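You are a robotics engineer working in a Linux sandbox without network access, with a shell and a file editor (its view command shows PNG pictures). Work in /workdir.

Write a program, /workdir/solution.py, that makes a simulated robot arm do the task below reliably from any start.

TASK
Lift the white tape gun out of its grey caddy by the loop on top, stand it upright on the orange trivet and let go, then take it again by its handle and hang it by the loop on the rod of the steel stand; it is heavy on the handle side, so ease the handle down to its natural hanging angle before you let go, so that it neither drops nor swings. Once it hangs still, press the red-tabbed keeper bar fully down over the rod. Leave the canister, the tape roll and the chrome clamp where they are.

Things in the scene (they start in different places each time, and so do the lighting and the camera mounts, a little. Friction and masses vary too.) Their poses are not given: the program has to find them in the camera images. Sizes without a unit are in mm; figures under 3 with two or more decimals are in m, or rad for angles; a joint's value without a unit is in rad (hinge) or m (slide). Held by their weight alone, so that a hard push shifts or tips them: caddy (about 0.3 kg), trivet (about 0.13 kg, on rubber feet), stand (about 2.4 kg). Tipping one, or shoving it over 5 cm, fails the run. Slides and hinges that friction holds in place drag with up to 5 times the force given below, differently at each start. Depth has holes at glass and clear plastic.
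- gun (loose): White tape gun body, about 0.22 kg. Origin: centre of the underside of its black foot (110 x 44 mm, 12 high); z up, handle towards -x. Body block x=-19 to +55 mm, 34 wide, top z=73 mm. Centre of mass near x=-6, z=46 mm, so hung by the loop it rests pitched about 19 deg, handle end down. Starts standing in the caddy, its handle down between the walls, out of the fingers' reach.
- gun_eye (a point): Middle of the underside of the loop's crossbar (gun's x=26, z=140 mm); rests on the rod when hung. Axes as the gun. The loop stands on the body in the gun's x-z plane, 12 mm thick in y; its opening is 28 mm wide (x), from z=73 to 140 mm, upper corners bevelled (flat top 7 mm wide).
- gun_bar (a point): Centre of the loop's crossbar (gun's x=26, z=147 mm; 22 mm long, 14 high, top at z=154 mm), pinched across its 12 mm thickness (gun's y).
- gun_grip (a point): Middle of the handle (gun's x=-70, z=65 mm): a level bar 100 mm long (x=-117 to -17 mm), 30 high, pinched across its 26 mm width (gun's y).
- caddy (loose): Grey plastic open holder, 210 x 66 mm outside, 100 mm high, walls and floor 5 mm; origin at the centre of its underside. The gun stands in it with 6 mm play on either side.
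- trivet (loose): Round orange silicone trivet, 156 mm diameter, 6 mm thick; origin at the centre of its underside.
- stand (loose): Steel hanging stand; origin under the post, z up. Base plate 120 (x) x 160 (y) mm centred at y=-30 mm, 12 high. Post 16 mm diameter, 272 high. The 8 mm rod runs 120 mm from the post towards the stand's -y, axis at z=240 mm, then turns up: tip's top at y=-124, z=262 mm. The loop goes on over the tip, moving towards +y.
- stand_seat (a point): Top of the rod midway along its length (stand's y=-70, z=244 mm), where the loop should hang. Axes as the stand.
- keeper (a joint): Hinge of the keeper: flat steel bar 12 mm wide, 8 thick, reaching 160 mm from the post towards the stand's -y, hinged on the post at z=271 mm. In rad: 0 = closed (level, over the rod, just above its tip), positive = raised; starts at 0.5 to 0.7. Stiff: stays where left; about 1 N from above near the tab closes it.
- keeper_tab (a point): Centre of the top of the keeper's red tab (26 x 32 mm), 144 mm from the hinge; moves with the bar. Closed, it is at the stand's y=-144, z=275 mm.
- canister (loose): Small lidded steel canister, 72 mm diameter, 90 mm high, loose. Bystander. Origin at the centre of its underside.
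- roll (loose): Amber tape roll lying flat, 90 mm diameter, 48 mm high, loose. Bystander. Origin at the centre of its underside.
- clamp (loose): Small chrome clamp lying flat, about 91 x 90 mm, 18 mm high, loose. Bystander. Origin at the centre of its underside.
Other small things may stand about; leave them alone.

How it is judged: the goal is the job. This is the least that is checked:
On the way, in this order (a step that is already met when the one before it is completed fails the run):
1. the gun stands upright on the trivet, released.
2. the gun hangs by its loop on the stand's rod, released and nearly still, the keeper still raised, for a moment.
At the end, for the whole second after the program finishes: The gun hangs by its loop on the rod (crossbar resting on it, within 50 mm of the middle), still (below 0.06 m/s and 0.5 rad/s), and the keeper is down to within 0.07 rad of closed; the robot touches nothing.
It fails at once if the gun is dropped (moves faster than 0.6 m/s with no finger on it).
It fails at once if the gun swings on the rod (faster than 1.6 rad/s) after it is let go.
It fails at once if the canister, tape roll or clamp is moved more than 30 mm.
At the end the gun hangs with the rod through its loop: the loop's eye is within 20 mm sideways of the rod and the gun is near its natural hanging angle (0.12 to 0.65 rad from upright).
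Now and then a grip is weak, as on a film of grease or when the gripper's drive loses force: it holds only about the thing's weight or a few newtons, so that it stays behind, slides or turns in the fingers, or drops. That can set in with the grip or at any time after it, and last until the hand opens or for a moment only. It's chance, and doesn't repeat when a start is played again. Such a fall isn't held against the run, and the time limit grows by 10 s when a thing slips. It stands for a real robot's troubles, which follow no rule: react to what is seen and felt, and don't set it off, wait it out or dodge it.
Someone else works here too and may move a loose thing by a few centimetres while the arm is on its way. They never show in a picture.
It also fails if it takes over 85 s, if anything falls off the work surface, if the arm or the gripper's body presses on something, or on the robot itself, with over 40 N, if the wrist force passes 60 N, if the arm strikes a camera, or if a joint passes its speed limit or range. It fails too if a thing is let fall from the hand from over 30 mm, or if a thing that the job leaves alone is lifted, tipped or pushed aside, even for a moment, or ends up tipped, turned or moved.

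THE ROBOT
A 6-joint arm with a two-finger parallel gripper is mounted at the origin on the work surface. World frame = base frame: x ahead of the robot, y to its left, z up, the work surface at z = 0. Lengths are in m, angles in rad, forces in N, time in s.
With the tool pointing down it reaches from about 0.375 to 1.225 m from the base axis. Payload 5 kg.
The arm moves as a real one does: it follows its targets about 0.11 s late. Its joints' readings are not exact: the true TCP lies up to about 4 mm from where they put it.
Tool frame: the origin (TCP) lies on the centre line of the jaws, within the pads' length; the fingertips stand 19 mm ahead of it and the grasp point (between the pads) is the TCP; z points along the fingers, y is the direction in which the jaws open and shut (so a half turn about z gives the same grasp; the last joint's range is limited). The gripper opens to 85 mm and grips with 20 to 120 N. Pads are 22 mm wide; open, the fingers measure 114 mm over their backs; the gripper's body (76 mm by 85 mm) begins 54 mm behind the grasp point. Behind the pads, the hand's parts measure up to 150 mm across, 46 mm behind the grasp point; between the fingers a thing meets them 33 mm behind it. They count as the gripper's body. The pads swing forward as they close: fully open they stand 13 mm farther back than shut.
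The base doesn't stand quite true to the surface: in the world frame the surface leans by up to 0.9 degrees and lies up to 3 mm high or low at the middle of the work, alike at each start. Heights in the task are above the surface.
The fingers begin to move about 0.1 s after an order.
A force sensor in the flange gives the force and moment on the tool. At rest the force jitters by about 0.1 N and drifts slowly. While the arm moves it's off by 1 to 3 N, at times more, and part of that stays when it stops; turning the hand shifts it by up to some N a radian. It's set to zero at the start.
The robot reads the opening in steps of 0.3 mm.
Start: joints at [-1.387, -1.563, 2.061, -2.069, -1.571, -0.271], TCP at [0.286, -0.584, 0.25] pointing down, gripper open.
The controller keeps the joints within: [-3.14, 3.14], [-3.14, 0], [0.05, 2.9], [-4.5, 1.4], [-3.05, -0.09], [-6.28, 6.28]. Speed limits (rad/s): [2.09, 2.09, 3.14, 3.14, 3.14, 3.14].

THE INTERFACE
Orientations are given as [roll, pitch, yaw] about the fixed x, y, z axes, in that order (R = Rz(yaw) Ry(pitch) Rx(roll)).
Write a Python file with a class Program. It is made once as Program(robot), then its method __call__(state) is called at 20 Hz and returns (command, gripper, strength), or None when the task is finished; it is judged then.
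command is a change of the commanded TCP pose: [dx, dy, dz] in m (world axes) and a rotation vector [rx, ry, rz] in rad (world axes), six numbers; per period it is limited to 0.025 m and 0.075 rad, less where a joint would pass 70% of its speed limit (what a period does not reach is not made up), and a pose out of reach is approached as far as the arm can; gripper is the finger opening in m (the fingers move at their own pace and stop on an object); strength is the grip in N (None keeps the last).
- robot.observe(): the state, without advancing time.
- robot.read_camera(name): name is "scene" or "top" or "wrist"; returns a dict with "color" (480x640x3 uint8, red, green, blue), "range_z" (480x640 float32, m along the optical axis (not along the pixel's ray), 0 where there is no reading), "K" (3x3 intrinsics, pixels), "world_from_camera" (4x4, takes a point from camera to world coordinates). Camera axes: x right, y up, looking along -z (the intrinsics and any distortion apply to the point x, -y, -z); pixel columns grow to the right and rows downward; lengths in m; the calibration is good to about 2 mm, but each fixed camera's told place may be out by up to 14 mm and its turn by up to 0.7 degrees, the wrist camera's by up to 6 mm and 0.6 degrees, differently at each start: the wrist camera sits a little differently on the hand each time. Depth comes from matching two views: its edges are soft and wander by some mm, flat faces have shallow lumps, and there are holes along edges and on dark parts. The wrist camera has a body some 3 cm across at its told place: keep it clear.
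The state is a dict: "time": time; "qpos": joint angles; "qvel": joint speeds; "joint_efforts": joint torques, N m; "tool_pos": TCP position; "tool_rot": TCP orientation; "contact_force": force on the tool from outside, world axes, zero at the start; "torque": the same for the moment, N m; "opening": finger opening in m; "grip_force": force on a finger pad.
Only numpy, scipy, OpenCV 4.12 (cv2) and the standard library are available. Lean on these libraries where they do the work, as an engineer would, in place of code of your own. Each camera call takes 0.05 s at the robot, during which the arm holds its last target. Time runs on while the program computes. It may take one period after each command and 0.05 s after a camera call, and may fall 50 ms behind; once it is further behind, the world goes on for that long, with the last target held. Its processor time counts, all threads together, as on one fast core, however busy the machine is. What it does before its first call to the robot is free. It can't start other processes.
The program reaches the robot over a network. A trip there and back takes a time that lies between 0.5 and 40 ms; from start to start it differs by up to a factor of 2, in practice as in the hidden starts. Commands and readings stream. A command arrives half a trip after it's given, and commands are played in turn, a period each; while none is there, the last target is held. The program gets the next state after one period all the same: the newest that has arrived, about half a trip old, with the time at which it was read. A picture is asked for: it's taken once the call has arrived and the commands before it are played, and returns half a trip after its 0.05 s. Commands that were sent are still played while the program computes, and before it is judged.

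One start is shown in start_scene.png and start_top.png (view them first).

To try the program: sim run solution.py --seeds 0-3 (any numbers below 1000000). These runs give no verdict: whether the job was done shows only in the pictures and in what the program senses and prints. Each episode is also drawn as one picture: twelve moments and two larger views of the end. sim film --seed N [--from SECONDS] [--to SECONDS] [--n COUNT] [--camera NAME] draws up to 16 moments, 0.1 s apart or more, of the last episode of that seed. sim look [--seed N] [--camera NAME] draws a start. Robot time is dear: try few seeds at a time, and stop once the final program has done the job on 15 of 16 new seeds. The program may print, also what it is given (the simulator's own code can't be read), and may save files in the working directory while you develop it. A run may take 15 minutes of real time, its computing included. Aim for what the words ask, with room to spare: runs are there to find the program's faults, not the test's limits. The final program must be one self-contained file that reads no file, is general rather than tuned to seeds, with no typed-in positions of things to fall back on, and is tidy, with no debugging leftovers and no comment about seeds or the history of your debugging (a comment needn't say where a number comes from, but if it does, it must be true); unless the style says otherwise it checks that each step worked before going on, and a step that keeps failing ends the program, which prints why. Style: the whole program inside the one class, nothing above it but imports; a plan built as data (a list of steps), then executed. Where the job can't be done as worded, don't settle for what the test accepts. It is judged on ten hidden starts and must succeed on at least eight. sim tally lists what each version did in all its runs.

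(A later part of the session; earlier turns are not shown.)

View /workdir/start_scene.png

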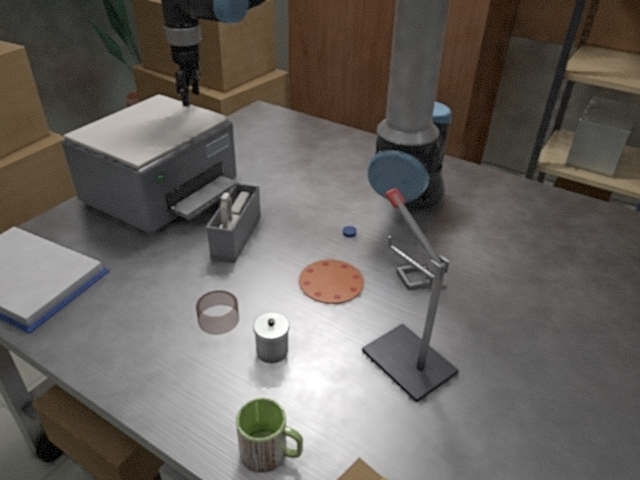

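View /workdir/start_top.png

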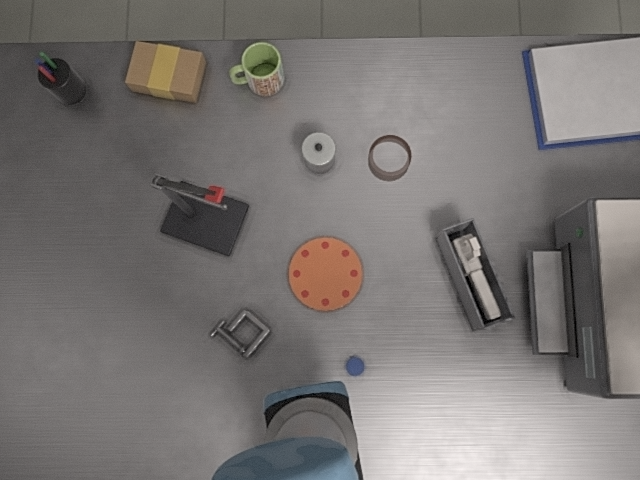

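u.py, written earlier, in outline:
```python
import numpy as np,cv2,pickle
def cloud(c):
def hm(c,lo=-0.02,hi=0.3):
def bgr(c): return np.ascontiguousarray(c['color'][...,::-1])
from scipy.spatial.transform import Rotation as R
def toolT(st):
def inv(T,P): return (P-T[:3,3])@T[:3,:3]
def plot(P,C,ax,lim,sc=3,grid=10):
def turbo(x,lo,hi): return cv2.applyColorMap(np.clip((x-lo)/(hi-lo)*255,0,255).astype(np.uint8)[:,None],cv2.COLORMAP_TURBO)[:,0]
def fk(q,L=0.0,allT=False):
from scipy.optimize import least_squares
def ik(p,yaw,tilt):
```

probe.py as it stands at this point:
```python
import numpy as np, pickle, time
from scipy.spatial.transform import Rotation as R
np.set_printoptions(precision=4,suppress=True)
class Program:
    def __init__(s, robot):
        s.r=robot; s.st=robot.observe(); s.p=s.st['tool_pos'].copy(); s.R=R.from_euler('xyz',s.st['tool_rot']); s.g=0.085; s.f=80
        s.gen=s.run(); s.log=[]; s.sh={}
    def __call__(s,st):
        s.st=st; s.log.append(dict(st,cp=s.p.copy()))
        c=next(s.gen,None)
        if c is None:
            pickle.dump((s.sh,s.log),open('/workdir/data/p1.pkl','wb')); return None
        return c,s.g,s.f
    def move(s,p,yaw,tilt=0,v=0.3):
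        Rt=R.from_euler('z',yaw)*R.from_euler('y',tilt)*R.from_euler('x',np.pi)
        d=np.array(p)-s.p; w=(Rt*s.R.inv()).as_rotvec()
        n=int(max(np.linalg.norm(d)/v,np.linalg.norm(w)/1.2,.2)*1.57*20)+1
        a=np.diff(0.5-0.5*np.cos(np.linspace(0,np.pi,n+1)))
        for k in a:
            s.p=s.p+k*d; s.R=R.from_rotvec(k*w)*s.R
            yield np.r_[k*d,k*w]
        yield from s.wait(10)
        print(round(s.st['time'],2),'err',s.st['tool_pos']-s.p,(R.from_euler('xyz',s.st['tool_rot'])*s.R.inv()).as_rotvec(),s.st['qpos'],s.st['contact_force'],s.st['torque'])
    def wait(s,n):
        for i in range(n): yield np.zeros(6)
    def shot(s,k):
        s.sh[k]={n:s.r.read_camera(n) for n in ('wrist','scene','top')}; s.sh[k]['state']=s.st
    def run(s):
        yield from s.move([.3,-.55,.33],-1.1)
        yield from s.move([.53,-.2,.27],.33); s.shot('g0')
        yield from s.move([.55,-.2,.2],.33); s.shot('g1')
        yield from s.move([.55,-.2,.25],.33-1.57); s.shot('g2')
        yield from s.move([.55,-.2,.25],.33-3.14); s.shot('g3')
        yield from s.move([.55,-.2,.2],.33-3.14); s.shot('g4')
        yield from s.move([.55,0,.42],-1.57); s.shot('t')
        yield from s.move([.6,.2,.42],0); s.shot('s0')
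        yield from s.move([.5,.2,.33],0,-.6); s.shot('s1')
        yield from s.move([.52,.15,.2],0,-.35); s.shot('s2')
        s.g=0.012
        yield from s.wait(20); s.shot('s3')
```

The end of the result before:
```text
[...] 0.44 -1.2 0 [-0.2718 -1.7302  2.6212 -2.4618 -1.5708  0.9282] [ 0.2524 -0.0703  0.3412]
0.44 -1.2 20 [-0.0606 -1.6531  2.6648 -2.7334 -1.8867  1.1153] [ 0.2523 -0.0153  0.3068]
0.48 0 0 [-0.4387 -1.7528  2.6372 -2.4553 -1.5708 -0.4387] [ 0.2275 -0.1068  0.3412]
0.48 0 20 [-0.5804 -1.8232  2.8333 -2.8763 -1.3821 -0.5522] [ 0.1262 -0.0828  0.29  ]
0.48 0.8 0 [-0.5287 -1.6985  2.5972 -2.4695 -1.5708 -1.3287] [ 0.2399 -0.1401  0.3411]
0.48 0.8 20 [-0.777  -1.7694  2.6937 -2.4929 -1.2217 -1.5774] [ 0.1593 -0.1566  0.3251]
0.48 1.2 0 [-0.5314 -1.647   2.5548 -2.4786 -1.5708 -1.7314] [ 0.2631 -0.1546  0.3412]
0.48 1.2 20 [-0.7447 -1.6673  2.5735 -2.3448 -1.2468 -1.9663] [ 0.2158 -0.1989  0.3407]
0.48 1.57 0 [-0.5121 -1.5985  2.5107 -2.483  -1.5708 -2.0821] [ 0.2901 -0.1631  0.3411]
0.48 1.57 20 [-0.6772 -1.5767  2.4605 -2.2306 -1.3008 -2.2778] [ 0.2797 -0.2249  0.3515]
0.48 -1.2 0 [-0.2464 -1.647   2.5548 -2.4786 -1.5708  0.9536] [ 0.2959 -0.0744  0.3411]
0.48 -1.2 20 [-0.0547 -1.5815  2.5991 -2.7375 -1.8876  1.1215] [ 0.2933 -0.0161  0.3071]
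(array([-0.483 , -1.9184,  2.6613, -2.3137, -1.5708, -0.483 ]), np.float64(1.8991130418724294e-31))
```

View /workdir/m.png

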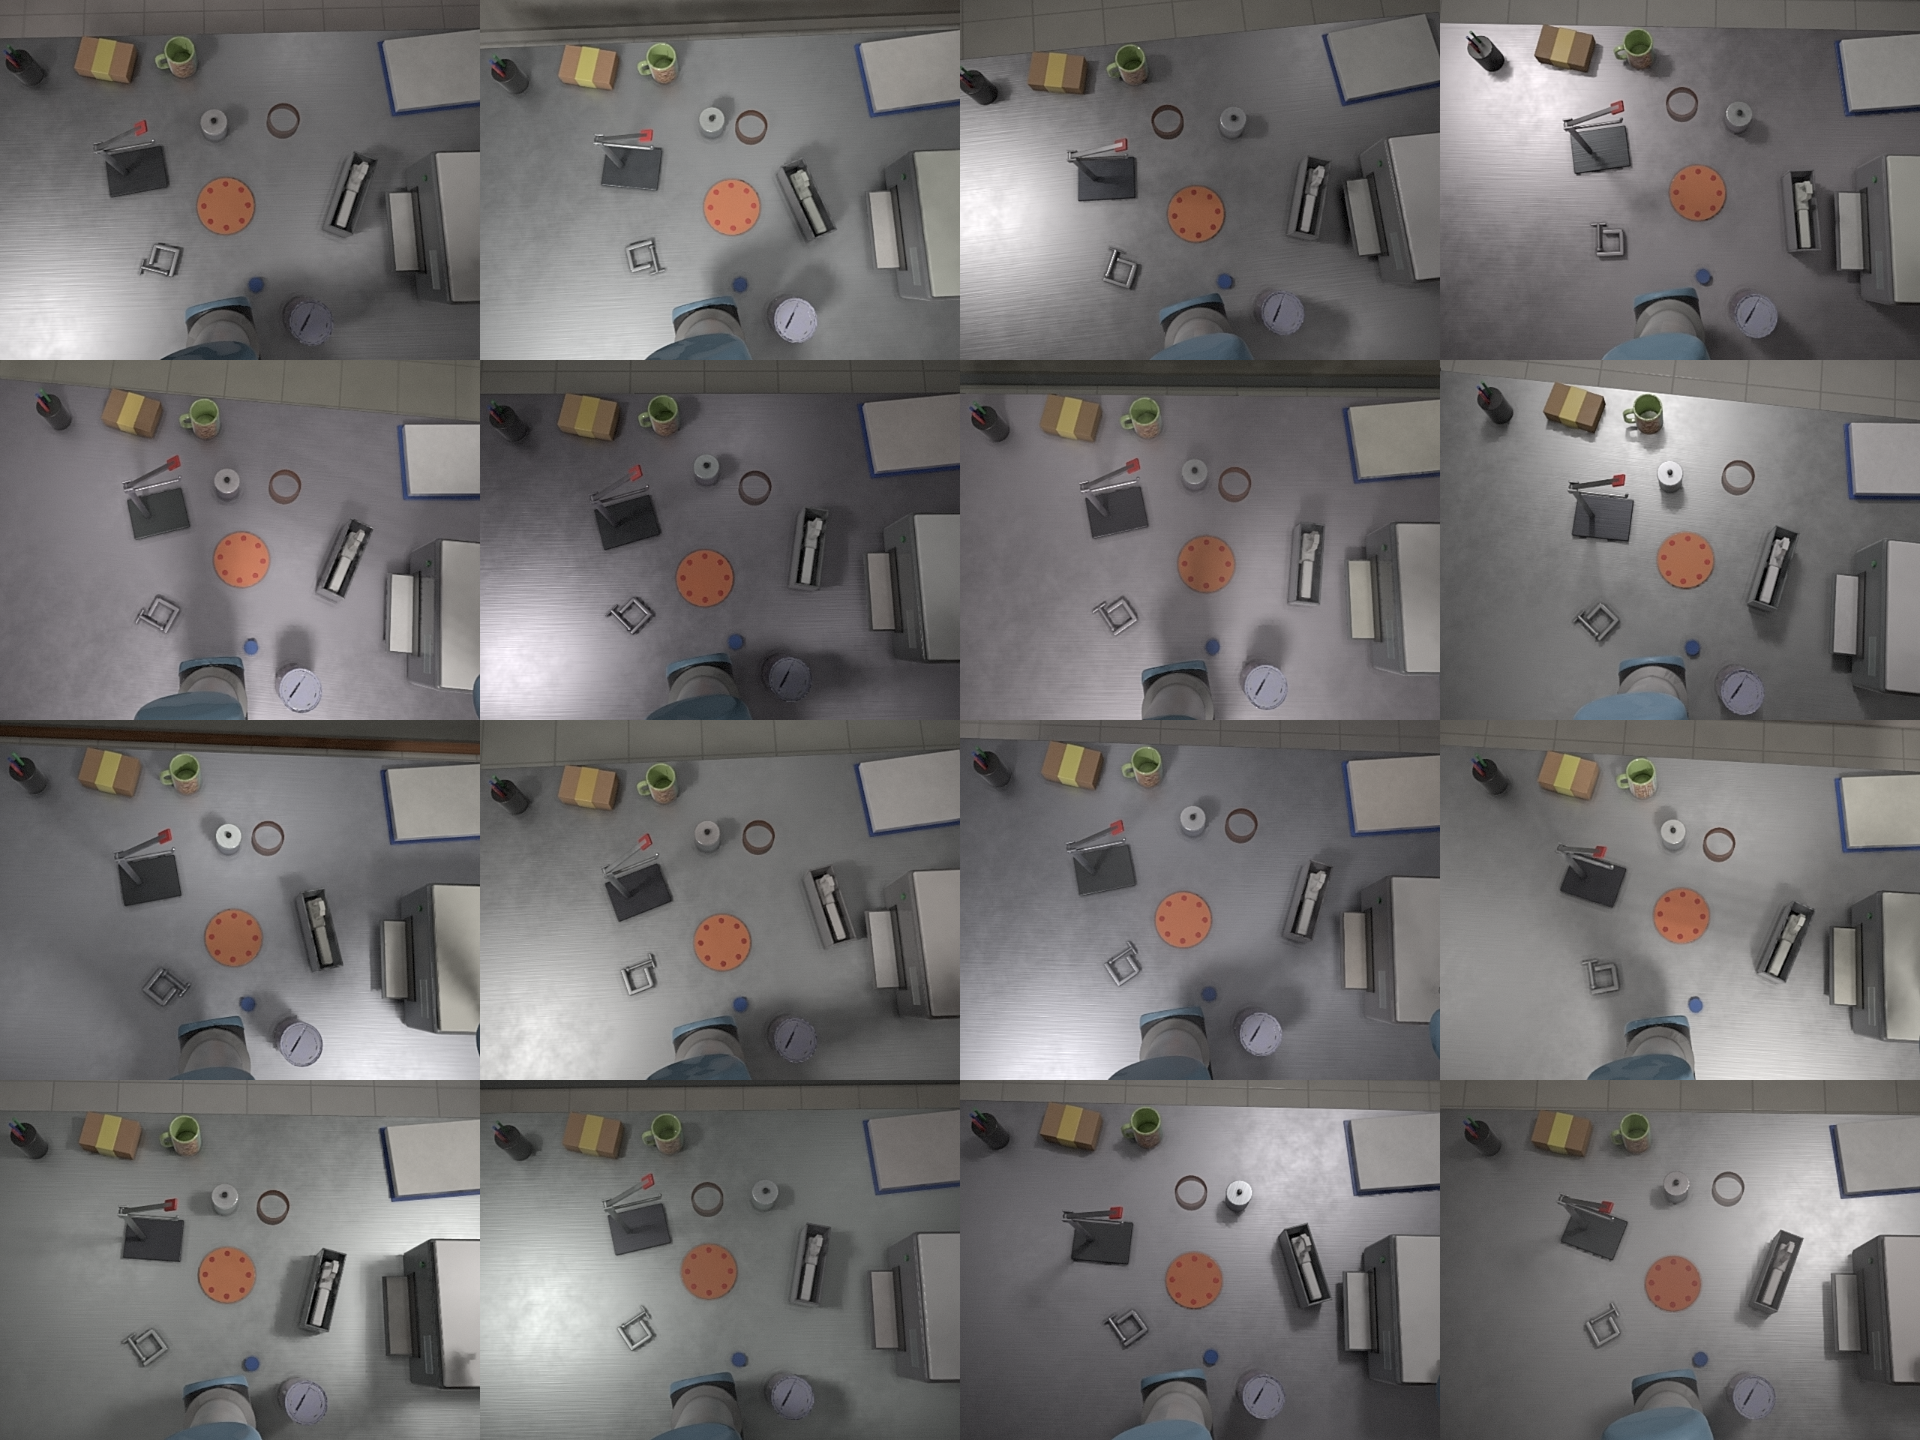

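```bash
cd /workdir; cat > solution.py <<'E'
from collections import Counter, deque
from types import SimpleNamespace

import cv2
import numpy as np
from scipy import ndimage
from scipy.optimize import least_squares
from scipy.spatial.transform import Rotation


class Program:
    """Tape gun: caddy -> trivet -> rod of the stand, then close the keeper.

    Poses are 4x4 matrices. The top camera gives rough places; the wrist camera refines them by
    fitting shape models to its depth picture. Steps are generators that yield one command per
    period, and return None when they worked or else the reason why not.
    """

    PERIOD = 0.05
    OPEN, FIRM, GENTLE = 0.085, 100.0, 20.0
    MAX_FAILURES = 3

    # Shapes as rounded boxes in mm: (x range, y range, z range, edge radius, pitch in degrees).
    GUN = [((-55, 55), (-22, 22), (0, 12), 1, 0),
           ((-19, 55), (-17, 17), (8, 73), 4, 0),
           ((-117, -17), (-13, 13), (50, 80), 4, 0),
           ((4, 12), (-6, 6), (70, 134), 0, 0),
           ((40, 48), (-6, 6), (70, 134), 0, 0),
           ((5, 23), (-6, 6), (133.5, 141.5), 0, -45),
           ((29, 47), (-6, 6), (133.5, 141.5), 0, 45),
           ((15, 37), (-6, 6), (140, 154), 0, 0)]
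    STAND = [((-60, 60), (-110, 50), (0, 12), 1, 0),
             ((-8, 8), (-8, 8), (0, 272), 8, 0),
             ((-4, 4), (-124, 0), (236, 244), 4, 0),
             ((-4, 4), (-128, -120), (240, 262), 4, 0)]
    KEEPER = [((-6, 6), (-150, -15), (-4, 4), 1, 0),
              ((-16, 16), (-160, -128), (-4, 4), 1, 0)]
    OPEN_PADS = [((-11, 11), (42.5, 49), (-31.5, 6), 0, 0),
                 ((-11, 11), (-49, -42.5), (-31.5, 6), 0, 0)]

    # Points of the gun, in its own frame.
    BAR = np.array([0.026, 0.0, 0.147])
    EYE = np.array([0.026, 0.0, 0.140])
    GRIP = np.array([-0.070, 0.0, 0.065])
    LOOP_TOP = np.array([0.026, 0.0, 0.154])
    HANG_ANGLE = np.radians(19.0)
    FOOT_HALF_LENGTH = 0.055
    # The stand, in its own frame.
    SEAT_Y, TIP_Y, ROD_Z, ROD_RADIUS, TIP_TOP, HINGE_Z = -0.070, -0.124, 0.240, 0.004, 0.262, 0.271
    TAB = np.array([0.0, -0.144, 0.004])
    TRIVET_RADIUS, TRIVET_TOP = 0.078, 0.006
    FINGERTIP = 0.019

    def __init__(self, robot):
        self.robot = robot
        self.gun_model = self.make_model(self.GUN, 0.0015)
        self.stand_model = self.make_model(self.STAND, 0.002)
        self.keeper_model = self.make_model(self.KEEPER, 0.0015)
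        self.pad_model = self.make_model(self.OPEN_PADS, 0.001)

        # Each row: the step, what does it, and the step to go on with if it fails.
        self.plan = [
            ("calibrate", self.calibrate, "calibrate"),
            ("survey", self.survey, "survey"),
            ("take by loop", self.take_by_loop, "take by loop"),
            ("lift out", self.lift_out, "take by loop"),
            ("stand on trivet", self.stand_on_trivet, "take by loop"),
            ("take by handle", self.take_by_handle, "take by handle"),
            ("carry to stand", self.carry_to_stand, "take by handle"),
            ("thread loop", self.thread_loop, "take by handle"),
            ("ease down", self.ease_down, "take by handle"),
            ("see it hang", self.see_it_hang, "see it hang"),
            ("press keeper", self.press_keeper, "press keeper"),
        ]
        self.script = self.execute()

        self.state = robot.observe()
        self.target = self.tool()
        self.opening, self.strength = self.OPEN, self.FIRM
        self.forces = deque(maxlen=6)
        self.camera_shift = np.zeros(3)
        self.gun = self.stand = self.trivet = self.held = None

    def __call__(self, state):
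        self.state = state
        self.forces.append(np.asarray(state["contact_force"]))
        command = next(self.script, None)
        return None if command is None else (command, self.opening, self.strength)

    def execute(self):
        names = [row[0] for row in self.plan]
        failures = Counter()
        index = 0
        while index < len(self.plan):
            name, step, fallback = self.plan[index]
            problem = yield from step()
            print(f"{self.state['time']:5.1f} s  {name}: {problem or 'done'}")
            if problem is None:
                index += 1
                continue
            failures[name] += 1
            if failures[name] >= self.MAX_FAILURES:
                print(f"Giving up: '{name}' keeps failing ({problem}).")
                return
            index = names.index(fallback)

    # ------------------------------------------------------------------ steps

    def calibrate(self):
        """The open pads are in the wrist camera's view: take up its mounting error on them."""
        yield from self.wait(0.05)
        view = self.look()
        tool = self.tool()
        guesses = [tool @ self.pose((x, y, 0)) for x in (-0.004, 0, 0.004) for y in (-0.004, 0, 0.004)]
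        pads = self.fit(self.pad_model, view, view.points, guesses, "xyz", tolerance=0.001)
        if pads is None:
            return "the finger pads are not seen"
        self.camera_shift -= (np.linalg.inv(tool) @ pads)[:3, 3]

    def survey(self):
        """Find the rough places of the trivet, the gun and the stand from above."""
        yield from self.wait(0.05)
        view = self.look("top")
        self.trivet = self.spot_trivet(view)
        self.gun = self.spot_gun(view)
        self.stand = self.spot_stand(view)
        missing = [name for name in ("trivet", "gun", "stand") if getattr(self, name) is None]
        return f"not seen: {', '.join(missing)}" if missing else None

    def take_by_loop(self):
        return (yield from self.take(self.BAR, 0.012))

    def take_by_handle(self):
        return (yield from self.take(self.GRIP, 0.026))

    def lift_out(self):
        for rise in (0.02, 0.115):
            if not (yield from self.move(self.raised(self.target, rise), speed=0.2, guard=15)):
                return "the gun catches on something"
            yield from self.wait(0.2)
            if not self.track_held(self.look()):
                return "the gun is not in the hand"

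    def stand_on_trivet(self):
        for height in (0.135, 0.03):
            yield from self.carry(self.raised(self.place_on_trivet(), height), speed=0.25)
            yield from self.wait(0.2)
            view = self.look()
            if not self.track_held(view):
                return "the gun is not in the hand"
            if not self.locate_trivet(view):
                return "the trivet is not seen"
        yield from self.carry(self.raised(self.place_on_trivet(), 0.005), speed=0.1)
        if not (yield from self.touch(0.010, 3.0)):
            return "the foot finds nothing to stand on"
        self.gun = self.target @ self.held
        yield from self.release(self.OPEN)
        yield from self.move(self.raised(self.target, 0.06))
        yield from self.wait(0.2)
        if not self.locate_gun(self.look()):
            return "the gun does not stand upright"
        if np.linalg.norm((self.gun - self.trivet)[:2, 3]) > 0.025:
            return "the gun is off the trivet's middle"

    def carry_to_stand(self):
        for rise in (0.02, 0.118):
            yield from self.move(self.raised(self.target, rise), speed=0.2)
            yield from self.wait(0.2)
            view = self.look()
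            if not self.track_held(view):
                return "the gun is not in the hand"
        for gap in (0.075, 0.03):
            yield from self.carry(self.on_rod(self.TIP_Y - gap, 0.040), speed=0.2)
            yield from self.wait(0.2)
            view = self.look()
            if not self.track_held(view):
                return "the gun is not in the hand"
            if not self.locate_stand(view):
                return "the stand is not seen"

    def thread_loop(self):
        for y, lift in ((self.TIP_Y - 0.02, 0.040), (self.TIP_Y + 0.025, 0.040), (self.SEAT_Y, 0.010)):
            if not (yield from self.carry(self.on_rod(y, lift), speed=0.08, guard=6)):
                return "the loop runs into the rod"

    def ease_down(self):
        for share in (0.5, 1.0):
            yield from self.carry(self.on_rod(self.SEAT_Y, 0.010 - 0.004 * share, share * self.HANG_ANGLE), turn=0.5)
        yield from self.wait(0.2)
        view = self.look()
        self.track_held(view)
        self.locate_stand(view)
        if not (yield from self.touch(0.014, 2.5)):
            return "the loop does not meet the rod"
        self.gun = self.target @ self.held
        yield from self.release(0.06)

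    def see_it_hang(self):
        yield from self.move(self.target @ self.pose((0.0, 0, -0.04)), speed=0.1)
        yield from self.wait(0.2)
        for _ in range(12):
            view = self.look()
            gun = self.fit(self.gun_model, view, view.points, [self.gun], "xyzRPY")
            if gun is None:
                return "the gun is not on the rod"
            self.gun = gun
            yield from self.wait(0.05)

    def press_keeper(self):
        above = self.hand(self.stand, (0.0, -0.11, 0.43))
        yield from self.move(self.hand(self.stand, (-0.12, -0.11, 0.33)))
        yield from self.move(self.hand(self.stand, (-0.08, -0.11, 0.43)))
        yield from self.move(above)
        yield from self.wait(0.2)
        view = self.look()
        angle = self.keeper_angle(view) if self.locate_stand(view) else None
        if angle is None:
            return "the keeper is not seen"
        self.opening = 0.0
        yield from self.move(self.raised(self.on_tab(angle), 0.025))
        yield from self.wait(0.3)
        yield from self.follow([self.on_tab(a) for a in np.linspace(angle, 0.04, 8)], speed=0.07, guard=15)
        yield from self.touch(0.012, 5.0)
        yield from self.move(self.raised(self.target, 0.02), speed=0.1)
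        self.opening = self.OPEN
        yield from self.move(self.raised(above, -0.05))
        yield from self.wait(0.2)
        view = self.look()
        angle = self.keeper_angle(view) if self.locate_stand(view) else None
        if angle is None or angle > 0.035:
            return "the keeper is not down"

    # ------------------------------------------------------------------ handling

    def take(self, point, width):
        """Pinch the standing gun at one of its points, looking again at each stage of the approach."""
        self.opening, self.strength = self.OPEN, self.FIRM
        over = self.hand(self.gun, (0.0, 0.0, 0.225))
        if np.linalg.norm((over - self.target)[:2, 3]) > 0.1:
            yield from self.follow([self.raised(self.target, 0.05), self.raised(over, 0.05), over])
            yield from self.wait(0.2)
        if not self.locate_gun(self.look()):
            return "the gun is not seen"
        for height in (0.05, 0.0):
            if not (yield from self.move(self.raised(self.hand(self.gun, point), height), speed=0.2, guard=12)):
                return "the fingers run into something"
            yield from self.wait(0.2)
            view = self.look()
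            gun = self.fit(self.gun_model, view, view.points, [self.gun], "xyzY")
            if gun is None:
                return "the gun has been moved"
            self.gun = gun
        yield from self.move(self.hand(self.gun, point))
        self.opening = 0.0
        yield from self.wait_for_fingers()
        if abs(self.state["opening"] - width) > 0.004:
            return "the fingers closed on the wrong thing"
        self.held = np.linalg.inv(self.tool()) @ self.gun
        self.held[1, 3] = 0.0
        if not self.track_held(self.look()):
            return "the gun is not in the hand"

    def release(self, opening):
        self.strength = self.GENTLE
        yield from self.wait(0.3)
        self.opening = opening
        self.held = None
        yield from self.wait_for_fingers()

    def carry(self, gun, **options):
        return (yield from self.move(gun @ np.linalg.inv(self.held), **options))

    def place_on_trivet(self):
        """The gun's pose on the trivet: nose turned to the stand, so that the hand's narrow side faces it."""
        centre = self.trivet[:3, 3]
        outward = self.bearing(centre)
        to_stand = self.bearing(self.apply(self.stand, (0, self.TIP_Y, 0)) - centre)
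        yaw = outward + np.clip(self.wrap(to_stand - outward), -0.5, 0.5)
        return self.trivet @ self.pose((0, 0, self.TRIVET_TOP), (0, 0, yaw))

    def on_rod(self, y, lift, angle=0.0):
        """The gun's pose with the rod through its loop at the stand's y, `lift` above resting on it."""
        rod = self.pose((0, y, self.ROD_Z + lift), (0, -angle, 0))
        return self.stand @ rod @ self.pose(-self.EYE + (0, 0, self.ROD_RADIUS))

    def on_tab(self, angle):
        """The hand's pose with its shut fingertips on the tab of the keeper at that angle."""
        tab = self.apply(self.pose((0, 0, self.HINGE_Z), (-angle, 0, 0)), self.TAB)
        return self.hand(self.stand, tab + (0, 0.003, self.FINGERTIP + 0.008 * np.tan(angle)))

    def hand(self, frame, point):
        """The hand pointing down at a point of a frame, its camera on the frame's -x side."""
        return frame @ self.pose(point, (0, np.pi, 0))

    # ------------------------------------------------------------------ motion

    def wait(self, seconds):
        for _ in range(round(seconds / self.PERIOD)):
            yield np.zeros(6)

    def wait_for_fingers(self):
        yield from self.wait(0.2)
        recent = deque(maxlen=4)
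        for _ in range(40):
            recent.append(self.state["opening"])
            if len(recent) == recent.maxlen and np.ptp(recent) < 0.0005:
                return
            yield from self.wait(self.PERIOD)

    def command(self, goal):
        change = self.difference(goal, self.target)
        self.target = goal
        return change

    def move(self, goal, **options):
        return (yield from self.follow([goal], **options))

    def follow(self, poses, speed=0.4, turn=1.3, guard=None):
        """Pass through the poses, starting and ending smoothly. False if stopped by a force over `guard`."""
        poses = [self.target] + list(poses)
        legs = [self.difference(b, a) for a, b in zip(poses, poses[1:])]
        times = np.cumsum([0] + [max(np.linalg.norm(leg[:3]) / speed, np.linalg.norm(leg[3:]) / turn, 1e-6)
                                 for leg in legs])
        cruise = np.ones(int(np.ceil(times[-1] / self.PERIOD)))
        pace = np.convolve(cruise, np.hanning(9)[1:-1])
        rest = np.mean(self.forces, axis=0)
        for place in np.interp(np.cumsum(pace) / pace.sum() * times[-1], times, range(len(poses))):
            i = min(int(place), len(legs) - 1)
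            yield self.command(self.displaced(poses[i], legs[i] * (place - i)))
            if guard and np.linalg.norm(np.mean(list(self.forces)[-2:], axis=0) - rest) > guard:
                yield from self.move(self.tool())
                return False
        return True

    def touch(self, depth, force):
        """Creep down until something pushes back, and stay where it did. False if nothing does."""
        yield from self.wait(0.35)
        rest = np.mean(self.forces, axis=0)[2]
        step = 0.0004
        for _ in range(round(depth / step)):
            yield self.command(self.raised(self.target, -step))
            if min(self.forces[-1][2], self.forces[-2][2]) - rest > force:
                yield self.command(self.raised(self.target, 4 * step))
                return True
        return False

    # ------------------------------------------------------------------ finding things

    def spot_trivet(self, view):
        orange = self.orange(view)
        for points in self.clusters(view.points[orange], 0.006):
            centre, size, _ = cv2.minAreaRect(points[:, :2].astype(np.float32))
            if np.allclose(size, 2 * self.TRIVET_RADIUS, atol=0.02):
                return self.upright(view, centre, 0.0)

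    def spot_gun(self, view):
        """The caddy is told by its outline, and the gun's direction by the loop that stands out of it."""
        for points in self.clusters(view.points[view.height > 0.065], 0.006):
            height = self.heights(view, points)
            centre, size, angle = cv2.minAreaRect(points[:, :2].astype(np.float32))
            if np.allclose(sorted(size), (0.066, 0.210), atol=0.025) and 0.125 < height.max() < 0.185:
                loop = np.median(points[height > height.max() - 0.025, :2], axis=0)
                yaw = np.radians(angle if size[0] > size[1] else angle + 90)
                if np.cos(yaw - self.bearing(loop - centre)) < 0:
                    yaw += np.pi
                return self.upright(view, loop, yaw) @ self.pose((-self.BAR[0], 0, 0))

    def spot_stand(self, view):
        """The red tab is one end of the keeper, and the post is under the other."""
        hue, saturation = view.hsv[:, 0], view.hsv[:, 1]
        high = (view.height > 0.255) & (view.height < 0.40)
        tabs = self.clusters(view.points[high & ((hue < 8) | (hue > 170)) & (saturation > 70)], 0.01)
        if not tabs:
            return None
        tab = np.median(tabs[0], axis=0)
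        bar = view.points[high & (np.linalg.norm(view.points - tab, axis=1) < 0.17)]
        along = cv2.fitLine(bar[:, :2].astype(np.float32), cv2.DIST_HUBER, 0, 1e-4, 1e-4).ravel()[:2]
        along *= np.sign(np.mean((bar - tab)[:, :2] @ along))
        reach = np.sqrt(self.TAB[1] ** 2 - min(self.heights(view, tab) - self.HINGE_Z, 0.1) ** 2)
        return self.upright(view, tab[:2] + reach * along, self.bearing(along) - np.pi / 2)

    def locate_trivet(self, view):
        points = view.points[self.orange(view) & self.within(view, self.trivet[:2, 3], 0.14)]
        points = [part for part in self.clusters(points, 0.004) if len(part) > 200]
        if not points:
            return False
        rim = cv2.convexHull(np.vstack(points)[:, :2].astype(np.float32))[:, 0].astype(float)
        circle = least_squares(lambda c: np.linalg.norm(rim - c, axis=1) - self.TRIVET_RADIUS,
                               rim.mean(axis=0), loss="cauchy", f_scale=0.002)
        if np.median(np.abs(circle.fun)) > 0.004:
            return False
        self.trivet = self.upright(view, circle.x, 0.0)
        return True

    def locate_gun(self, view):
        """Fit the upright gun, trying every direction about the top of its loop."""
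        near = self.within(view, self.gun[:2, 3], 0.18) & (view.height > 0.02)
        guesses = []
        for top in self.clusters(view.points[near & (abs(view.height - 0.158) < 0.012)], 0.004)[:3]:
            centre = np.median(top, axis=0)
            lift = self.heights(view, centre)
            guesses += [self.upright(view, centre[:2], yaw) @ self.pose((0, 0, lift) - self.LOOP_TOP)
                        for yaw in np.arange(0, 2 * np.pi, 0.06)]
        gun = self.fit(self.gun_model, view, view.points[near], guesses, "xyzY")
        if gun is not None:
            self.gun = gun
        return gun is not None

    def locate_stand(self, view):
        """Fit the stand, trying a range of directions about its post."""
        post = self.within(view, self.stand[:2, 3], 0.08) & (view.height > 0.022) & (view.height < 0.22)
        centres = [self.stand[:2, 3]] + [np.median(part[:, :2], axis=0)
                                         for part in self.clusters(view.points[post], 0.004)[:2]]
        yaw = self.bearing(self.stand[:, 0])
        guesses = [self.upright(view, centre + (dx, dy), yaw + turn) for centre in centres
                   for dx in (-0.005, 0.005) for dy in (-0.005, 0.005) for turn in np.linspace(-0.4, 0.4, 17)]
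        near = self.within(view, self.stand[:2, 3], 0.2) & (view.height > 0.004)
        stand = self.fit(self.stand_model, view, view.points[near], guesses, "xyzY")
        if stand is not None:
            self.stand = stand
        return stand is not None

    def keeper_angle(self, view):
        hinge = self.stand @ self.pose((0, 0, self.HINGE_Z))
        guesses = [hinge @ self.pose(turn=(-angle, 0, 0)) for angle in np.arange(0, 0.9, 0.02)]
        near = self.within(view, self.stand[:2, 3], 0.18) & (view.height > 0.26)
        keeper = self.fit(self.keeper_model, view, view.points[near], guesses, "xR")
        return None if keeper is None else -Rotation.from_matrix(hinge[:3, :3].T @ keeper[:3, :3]).as_rotvec()[0]

    def track_held(self, view):
        """Measure how the gun sits between the pads; it can only slide along them and turn about their axis."""
        if self.state["opening"] < 0.006:
            return False
        tool = self.tool()
        local = self.apply(np.linalg.inv(tool), view.points)
        near = (abs(local[:, 1]) < 0.026) & (np.linalg.norm(local, axis=1) < 0.2) & (view.height > 0.012)
        gun = self.fit(self.gun_model, view, view.points[near], [tool @ self.held], "xzP")
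        if gun is not None:
            self.held = np.linalg.inv(tool) @ gun
        return gun is not None

    # ------------------------------------------------------------------ pictures and shape fitting

    def look(self, camera="wrist"):
        """Take a picture: its reliable points in the world, their colours and heights over the surface."""
        picture = self.robot.read_camera(camera)
        self.state = self.robot.observe()
        depth, K = picture["range_z"], picture["K"]
        frame = picture["world_from_camera"] @ np.diag([1.0, -1.0, -1.0, 1.0])
        valid = depth > 0
        if camera == "wrist":
            frame[:3, 3] += self.tool()[:3, :3] @ self.camera_shift
            filled = cv2.medianBlur(depth, 3)
            valid &= cv2.morphologyEx(filled, cv2.MORPH_GRADIENT, np.ones((3, 3))) < 0.016 * depth
            valid[1::2] = valid[:, 1::2] = False
        rows, columns = np.nonzero(valid)
        rays = np.column_stack([columns, rows, np.ones(len(rows))]) @ np.linalg.inv(K).T
        points = self.apply(frame, rays * depth[valid, None])
        hsv = cv2.cvtColor(picture["color"], cv2.COLOR_RGB2HSV)[valid]
        view = SimpleNamespace(depth=depth, K=K, frame=frame, points=points, hsv=hsv,
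                               plane=self.fit_surface(points[::11]))
        view.height = self.heights(view, points)
        return view

    @staticmethod
    def fit_surface(points):
        """The work surface as (a, b, c) in z = a x + b y + c."""
        plane = np.zeros(3)
        terms = np.column_stack([points[:, :2], np.ones(len(points))])
        for band in (0.03, 0.012, 0.006, 0.004, 0.003, 0.002, 0.002):
            on = abs(points[:, 2] - terms @ plane) < band
            if on.sum() > 100:
                plane = np.linalg.lstsq(terms[on], points[on, 2], rcond=None)[0]
        return plane

    @staticmethod
    def heights(view, points):
        return points[..., 2] - points[..., :2] @ view.plane[:2] - view.plane[2]

    @staticmethod
    def within(view, centre, radius):
        return np.linalg.norm(view.points[:, :2] - centre, axis=1) < radius

    @staticmethod
    def orange(view):
        hue, saturation = view.hsv[:, 0], view.hsv[:, 1]
        return ((hue < 20) | (hue > 170)) & (saturation > 70) & (abs(view.height - 0.006) < 0.012)

    def upright(self, view, place, yaw):
        """The pose of something that stands on the surface."""
        a, b, c = view.plane
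        return self.pose((*place, a * place[0] + b * place[1] + c), (b, -a, 0)) @ self.pose(turn=(0, 0, yaw))

    @staticmethod
    def clusters(points, cell):
        """Split points into the groups that are connected when seen from above, largest first."""
        if len(points) == 0:
            return []
        cells = tuple(((points[:, :2] - points[:, :2].min(axis=0)) / cell).astype(int).T)
        grid = np.zeros(np.max(cells, axis=1) + 1, bool)
        grid[cells] = True
        labels = ndimage.label(grid, np.ones((3, 3)))[0][cells]
        return [points[labels == label] for label, count in Counter(labels.tolist()).most_common(30) if count >= 10]

    @staticmethod
    def make_model(boxes, cell):
        """A grid of signed distances to a shape, and a sample of points inside it."""
        ranges = np.array([box[:3] for box in boxes]) / 1000
        low, high = ranges[..., 0].min(axis=0) - 0.02, ranges[..., 1].max(axis=0) + 0.02
        grid = np.stack(np.meshgrid(*[np.arange(a, b, cell) for a, b in zip(low, high)], indexing="ij"), axis=-1)
        distance = np.full(grid.shape[:3], np.inf)
        for extent, (*_, radius, pitch) in zip(ranges, boxes):
            local = (grid - extent.mean(axis=1)) @ Rotation.from_euler("y", pitch, degrees=True).as_matrix()
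            beyond = abs(local) - np.ptp(extent, axis=1) / 2 + radius / 1000
            to_box = np.linalg.norm(np.maximum(beyond, 0), axis=-1) + np.minimum(beyond.max(axis=-1), 0)
            distance = np.minimum(distance, to_box - radius / 1000)
        inside = grid[(distance < -0.0015) & (distance > -0.004)]
        return SimpleNamespace(low=low, high=high, cell=cell, distance=distance,
                               inside=np.random.default_rng(0).permutation(inside)[:600])

    def distances(self, model, pose, points, order=1):
        cells = ((points - pose[:3, 3]) @ pose[:3, :3] - model.low) / model.cell
        return ndimage.map_coordinates(model.distance, cells.T, order=order, mode="nearest")

    def seen_through(self, model, view, pose):
        """The share of the model in view where the camera sees something behind it instead."""
        x, y, z = view.K @ self.apply(np.linalg.inv(view.frame) @ pose, model.inside).T
        z = np.maximum(z, 1e-6)
        columns, rows = np.round([x / z, y / z]).astype(int)
        shown = (columns >= 0) & (columns < view.depth.shape[1]) & (rows >= 0) & (rows < view.depth.shape[0])
        if shown.sum() < 20:
            return 1.0
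        return np.mean(view.depth[rows[shown], columns[shown]] > z[shown] + 0.004)

    def fit(self, model, view, points, guesses, freedom, tolerance=0.002):
        """Refine the best of the guesses, along (xyz) and about (RPY) the model's axes. None if it doesn't match."""
        if len(points) < 100 or not guesses:
            return None
        sample = points[::max(1, len(points) // 1000)]
        pose = max(guesses, key=lambda guess: (1 - self.seen_through(model, view, guess)) ** 2 * np.sum(
            np.maximum(0, 1 - abs(self.distances(model, guess, sample, order=0)) / (3 * tolerance))))
        axes = np.eye(6)[["xyzRPY".index(letter) for letter in freedom]] * (1, 1, 1, 10, 10, 10)
        for scale in (2 * tolerance, tolerance / 2):
            close = points[abs(self.distances(model, pose, points, order=0)) < 2.5 * scale + tolerance]
            if len(close) < 100:
                return None
            close = close[::max(1, len(close) // 1500)]
            change = least_squares(
                lambda mm: self.distances(model, pose @ self.pose(*np.split(mm @ axes / 1000, 2)), close) / scale,
                np.zeros(len(axes)), loss="cauchy", max_nfev=15, xtol=1e-2, ftol=1e-4).x
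            pose = pose @ self.pose(*np.split(change @ axes / 1000, 2))
        matched = np.mean(abs(self.distances(model, pose, close)) < tolerance)
        return pose if self.accept(matched, self.seen_through(model, view, pose), pose, model, close) else None

    def accept(self, matched, through, pose, model, close):
        return matched > 0.6 and through < 0.15

    # ------------------------------------------------------------------ geometry

    def tool(self):
        return self.pose(self.state["tool_pos"], Rotation.from_euler("xyz", self.state["tool_rot"]).as_rotvec())

    @staticmethod
    def pose(position=(0, 0, 0), turn=(0, 0, 0)):
        matrix = np.eye(4)
        matrix[:3, :3] = cv2.Rodrigues(np.array(turn, float))[0]
        matrix[:3, 3] = position
        return matrix

    @staticmethod
    def apply(pose, points):
        return np.asarray(points) @ pose[:3, :3].T + pose[:3, 3]

    @staticmethod
    def difference(a, b):
        """The shift and the rotation vector, in world axes, that take pose b to pose a."""
        return np.r_[(a - b)[:3, 3], Rotation.from_matrix(a[:3, :3] @ b[:3, :3].T).as_rotvec()]

    def displaced(self, pose, change):
        result = self.pose(turn=change[3:]) @ pose
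        result[:3, 3] = pose[:3, 3] + change[:3]
        return result

    def raised(self, pose, height):
        return self.pose((0, 0, height)) @ pose

    @staticmethod
    def bearing(vector):
        return np.arctan2(vector[1], vector[0])

    @staticmethod
    def wrap(angle):
        return (angle + np.pi) % (2 * np.pi) - np.pi
E
cat > off.py <<'E'
from u import *
import time,solution
def show(T): return 'None' if T is None else str(T[:3,3]*1e3).replace('\n','')+str(R.from_matrix(T[:3,:3]).as_euler('xyz'))
class Rob:
    def read_camera(s,n): return s.d[n]
    def observe(s): return s.d['state']
class P(solution.Program):
    def accept(s,m,t,pose,model,close): 
        print('   fit',round(m,2),round(t,3),len(close));return super().accept(m,t,pose,model,close)
r=Rob();r.d=pickle.load(open('data/p0.pkl','rb'));p=P(r)
def run(g):
    try:
        while 1: next(g)
    except StopIteration as e: return e.value
if __name__=='__main__':
  for f in open('data/list.txt').read().split()+['data/p0.pkl']:
    r.d=pickle.load(open(f,'rb'));p.camera_shift=np.zeros(3);t=time.time()
    print(run(p.calibrate()),p.camera_shift*1e3,run(p.survey()),round(time.time()-t,2))
    v=p.look();print('  printer z',np.median(v.points[abs(v.points[:,2]-.2)<.03,2]))
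    print('  ',show(p.trivet),show(p.gun),show(p.stand))
  sh,log=pickle.load(open('data/p1.pkl','rb'))
  for k in sh:
    r.d=sh[k];t=time.time();v=p.look();print(k,v.plane,round(time.time()-t,3))
    if k[0]=='g': print(p.locate_gun(v),show(p.gun),round(time.time()-t,3))
    if k[0]=='s': print(p.locate_stand(v),show(p.stand),p.keeper_angle(v),round(time.time()-t,3))
    print(p.locate_trivet(v),show(p.trivet))
E
OMP_NUM_THREADS=1 python3 off.py
```

```text
   fit 0.96 0.0 1962
None [ 4.2317 -2.4431  2.5344] None 0.13
  printer z 0.21056581246922954
   [513.4609  25.9947   0.9756][-0.0058 -0.0002  0.    ] [ 546.9707 -306.6689    2.9268][-0.0053 -0.0024 -0.3887] [608.3457 305.2916  -0.6352][-0.0058  0.0007  0.1508]
   fit 0.94 0.0 2044
None [3.2637 3.5604 1.643 ] None 0.13
  printer z 0.2106325204274021
   [493.4801 -18.9677  -0.9433][0.0029 0.     0.    ] [ 516.4436 -206.594    -1.4876][ 0.0027 -0.001   0.3715] [618.0858 292.635   -0.0448][ 0.0029  0.0003 -0.1012]
   fit 0.89 0.0 1885
None [ 5.2507 -1.2445  5.4054] None 0.15
  printer z 0.205243491990856
   [495.0163   7.5988  10.8321][-0.0053 -0.008   0.    ] [ 515.8702 -304.5089   12.6387][-0.0024 -0.0093 -0.329 ] [622.0173 281.0211  10.4097][-0.005  -0.0081 -0.027 ]
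   fit 0.95 0.0 2057
None [ 0.1416 -0.9349  3.6491] None 0.13
  printer z 0.21074633598162132
   [519.4131 -43.0462   6.3861][-0.0157 -0.0008  0.    ] [ 486.2195 -311.4017   10.5741][-0.0157  0.0003  0.0677] [631.6685 275.377    1.4745][-0.0156  0.0022  0.1894]
   fit 0.83 0.0 1833
None [-0.0804 -0.7817  3.7037] None 0.12
  printer z 0.20335845488685464
   [522.4223   0.2336 -12.5391][-0.0064  0.0012 -0.    ] [ 553.8381 -284.7027  -10.7419][-0.0065 -0.0009 -0.3282] [621.4496 276.9605 -14.4428][-0.0056  0.0035  0.3735]
   fit 0.85 0.0 1968
None [-2.809  -1.6532  4.6293] None 0.09
  printer z 0.20316322343799043
   [464.11    29.8176  -6.3286][-0.0072 -0.0021  0.    ] [ 547.1324 -249.5388   -4.1507][-0.0066 -0.0034 -0.1897] [609.6259 276.4764  -7.789 ][-0.0075  0.0002  0.3193]
   fit 0.97 0.0 2178
None [ 0.7749 -2.2936  5.0004] None 0.12
  printer z 0.21070858659184505
   [510.8709 -36.1474   6.9797][-0.0162 -0.0045  0.    ] [ 527.9998 -293.7067   11.2309][-0.0155 -0.0064 -0.1197] [641.4309 251.4059   2.9138][-0.0168 -0.0002  0.2617]
   fit 0.94 0.0 2086
None [0.9845 1.2408 1.8474] None 0.09
  printer z 0.21080193735246033
   [523.0839  -9.7199   0.749 ][-0.0088 -0.0113  0.    ] [ 534.3859 -243.9498    2.943 ][-0.0061 -0.013  -0.223 ] [608.8097 268.0246  -0.7341][-0.0087 -0.0114 -0.0099]
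   fit 0.96 0.0 2070
None [2.2133 1.7979 1.5692] None 0.09
  printer z 0.21083822637835362
   [470.7901 -14.1615   1.1406][-0.0086 -0.0026  0.    ] [ 512.3015 -234.194     3.1481][-0.009  -0.0006  0.2191] [615.4132 254.1986  -0.8033][-0.009  -0.0007  0.2088]
   fit 0.96 0.0 2073
None [ 1.1095 -2.7599  1.7435] None 0.08
  printer z 0.21103634425700718
   [476.596   -3.6255  -3.7894][-0.0095 -0.0042  0.    ] [ 574.1171 -289.366    -0.665 ][-0.0102 -0.0021  0.2086] [622.7821 260.0944  -5.6845][-0.0104 -0.0009  0.331 ]
   fit 0.89 0.0 1910
None [4.9988 3.491  2.8448] None 0.09
  printer z 0.20493494954562708
   [493.2357  29.779   -2.5066][0.0014 0.0002 0.    ] [ 566.7754 -313.3158   -3.0144][ 0.0013  0.0006 -0.2796] [619.2132 286.9629  -2.1555][ 0.0014 -0.0002  0.2418]
   fit 0.85 0.0 1831
None [ 5.8365 -1.8384  4.7269] None 0.1
  printer z 0.20406054992018055
   [521.4125   3.1169  -1.2969][-0.009  0.004 -0.   ] [ 472.0652 -286.2772    1.4923][-0.0098  0.0005 -0.3686] [609.3339 296.5437  -4.2749][-0.0095  0.0024 -0.1699]
   fit 0.96 0.0 2133
None [-1.2424 -0.147   4.4088] None 0.09
  printer z 0.2106204139723265
   [533.5271  29.9089  -6.2311][-0.0008 -0.0088  0.    ] [ 500.0235 -233.2364   -6.3091][ 0.0015 -0.0087 -0.2667] [628.3483 263.0858  -5.5872][-0.0002 -0.0089 -0.0711]
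   fit 0.96 0.0 2022
None [ 0.8937 -3.3788  2.9729] None 0.09
  printer z 0.21120448671110503
   [547.0417  36.7719   3.3837][-0.0053 -0.0123  0.    ] [ 564.8878 -234.2893    5.0519][-0.0029 -0.0131 -0.1901] [656.7085 264.9622   3.5135][-0.0081 -0.0107  0.2431]
   fit 0.97 0.0 1855
None [ 3.6624 -1.9304  1.225 ] None 0.09
  printer z 0.21097713090489456
   [493.3826  12.3057   5.1363][-0.0096 -0.0024  0.    ] [ 554.3963 -271.4592    8.0223][-0.0099  0.0004  0.2892] [592.4262 306.9005   2.536 ][-0.0095 -0.0028 -0.0394]
   fit 0.96 0.0 2220
None [-0.0904  4.9602  4.3038] None 0.1
  printer z 0.21010322064418738
   [496.8212  35.1711   0.9245][-0.0027  0.0034 -0.    ] [ 544.1175 -247.6683    1.5297][-0.0037  0.0022 -0.3575] [648.2035 293.857   -0.2847][-0.0036  0.0024 -0.299 ]
   fit 0.94 0.0 2044
None [3.2637 3.5604 1.643 ] None 0.11
  printer z 0.2106325204274021
   [493.4801 -18.9677  -0.9433][0.0029 0.     0.    ] [ 516.4436 -206.594    -1.4876][ 0.0027 -0.001   0.3715] [618.0858 292.635   -0.0448][ 0.0029  0.0003 -0.1012]
g0 [-0.0044  0.0002  0.0034] 0.015
   fit 0.91 0.005 2021
True [ 523.5576 -223.2708    5.7513][0.0018 0.004  0.3624] 0.108
True [501.6664 -32.6291   1.1956][0.0002 0.0044 0.    ]
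g1 [-0.0045  0.0002  0.0035] 0.014
   fit 0.96 0.013 1517
True [ 524.0859 -223.564     5.7966][0.0018 0.0042 0.3774] 0.095
True [502.3749 -33.1684   1.1788][0.0002 0.0045 0.    ]
g2 [0.0009 0.0032 0.0012] 0.014
   fit 0.93 0.007 1843
True [ 523.2244 -222.5272    5.7109][ 0.0026 -0.002   0.3551] 0.094
True [503.6754 -30.6842   1.5423][ 0.0032 -0.0009 -0.    ]
g3 [ 0.0039 -0.0023 -0.0016] 0.015
   fit 0.97 0.002 2923
True [ 525.2484 -224.0773    5.7515][-0.0036 -0.0028  0.3632] 0.098
True [505.2603 -32.6111   0.4663][-0.0023 -0.0039  0.    ]
g4 [ 0.0037 -0.0022 -0.0016] 0.014
   fit 0.98 0.0 2142
True [ 525.4807 -224.1948    5.7031][-0.0034 -0.0027  0.3669] 0.095
True [505.2203 -33.3589   0.3954][-0.0022 -0.0037  0.    ]
t [ 0.0003  0.001  -0.0003] 0.015
True [502.3389 -31.0099  -0.152 ][ 0.001  -0.0003 -0.    ]
s0 [-0.0074 -0.0023  0.0034] 0.015
   fit 0.95 0.0 1898
   fit 0.98 0.047 1829
True [624.9843 275.8668  -1.9047][-0.0033  0.0071 -0.1337] 0.5249295835488693 0.136
True [496.832  -33.7608  -0.1882][-0.0023  0.0074 -0.    ]
s1 [-0.0081 -0.0022  0.0017] 0.014
   fit 0.96 0.007 1779
   fit 0.95 0.015 2741
True [627.7622 274.5794  -3.9375][-0.0033  0.0077 -0.1363] 0.5264156024682752 0.13
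True [500.2553 -34.3302  -2.2221][-0.0022  0.0081 -0.    ]
s2 [-0.0076 -0.0011  0.0017] 0.014
   fit 0.99 0.0 1702
True [628.2296 274.286   -3.3698][-0.0021  0.0074 -0.1326] None 0.113
True [500.8028 -34.4258  -2.0975][-0.0011  0.0076 -0.    ]
s3 [-0.0073 -0.0011  0.0015] 0.015
   fit 0.99 0.0 1705
True [628.0746 274.1361  -3.4015][-0.002   0.0071 -0.1325] None 0.111
True [500.7146 -34.3687  -2.1175][-0.0011  0.0073 -0.    ]
```

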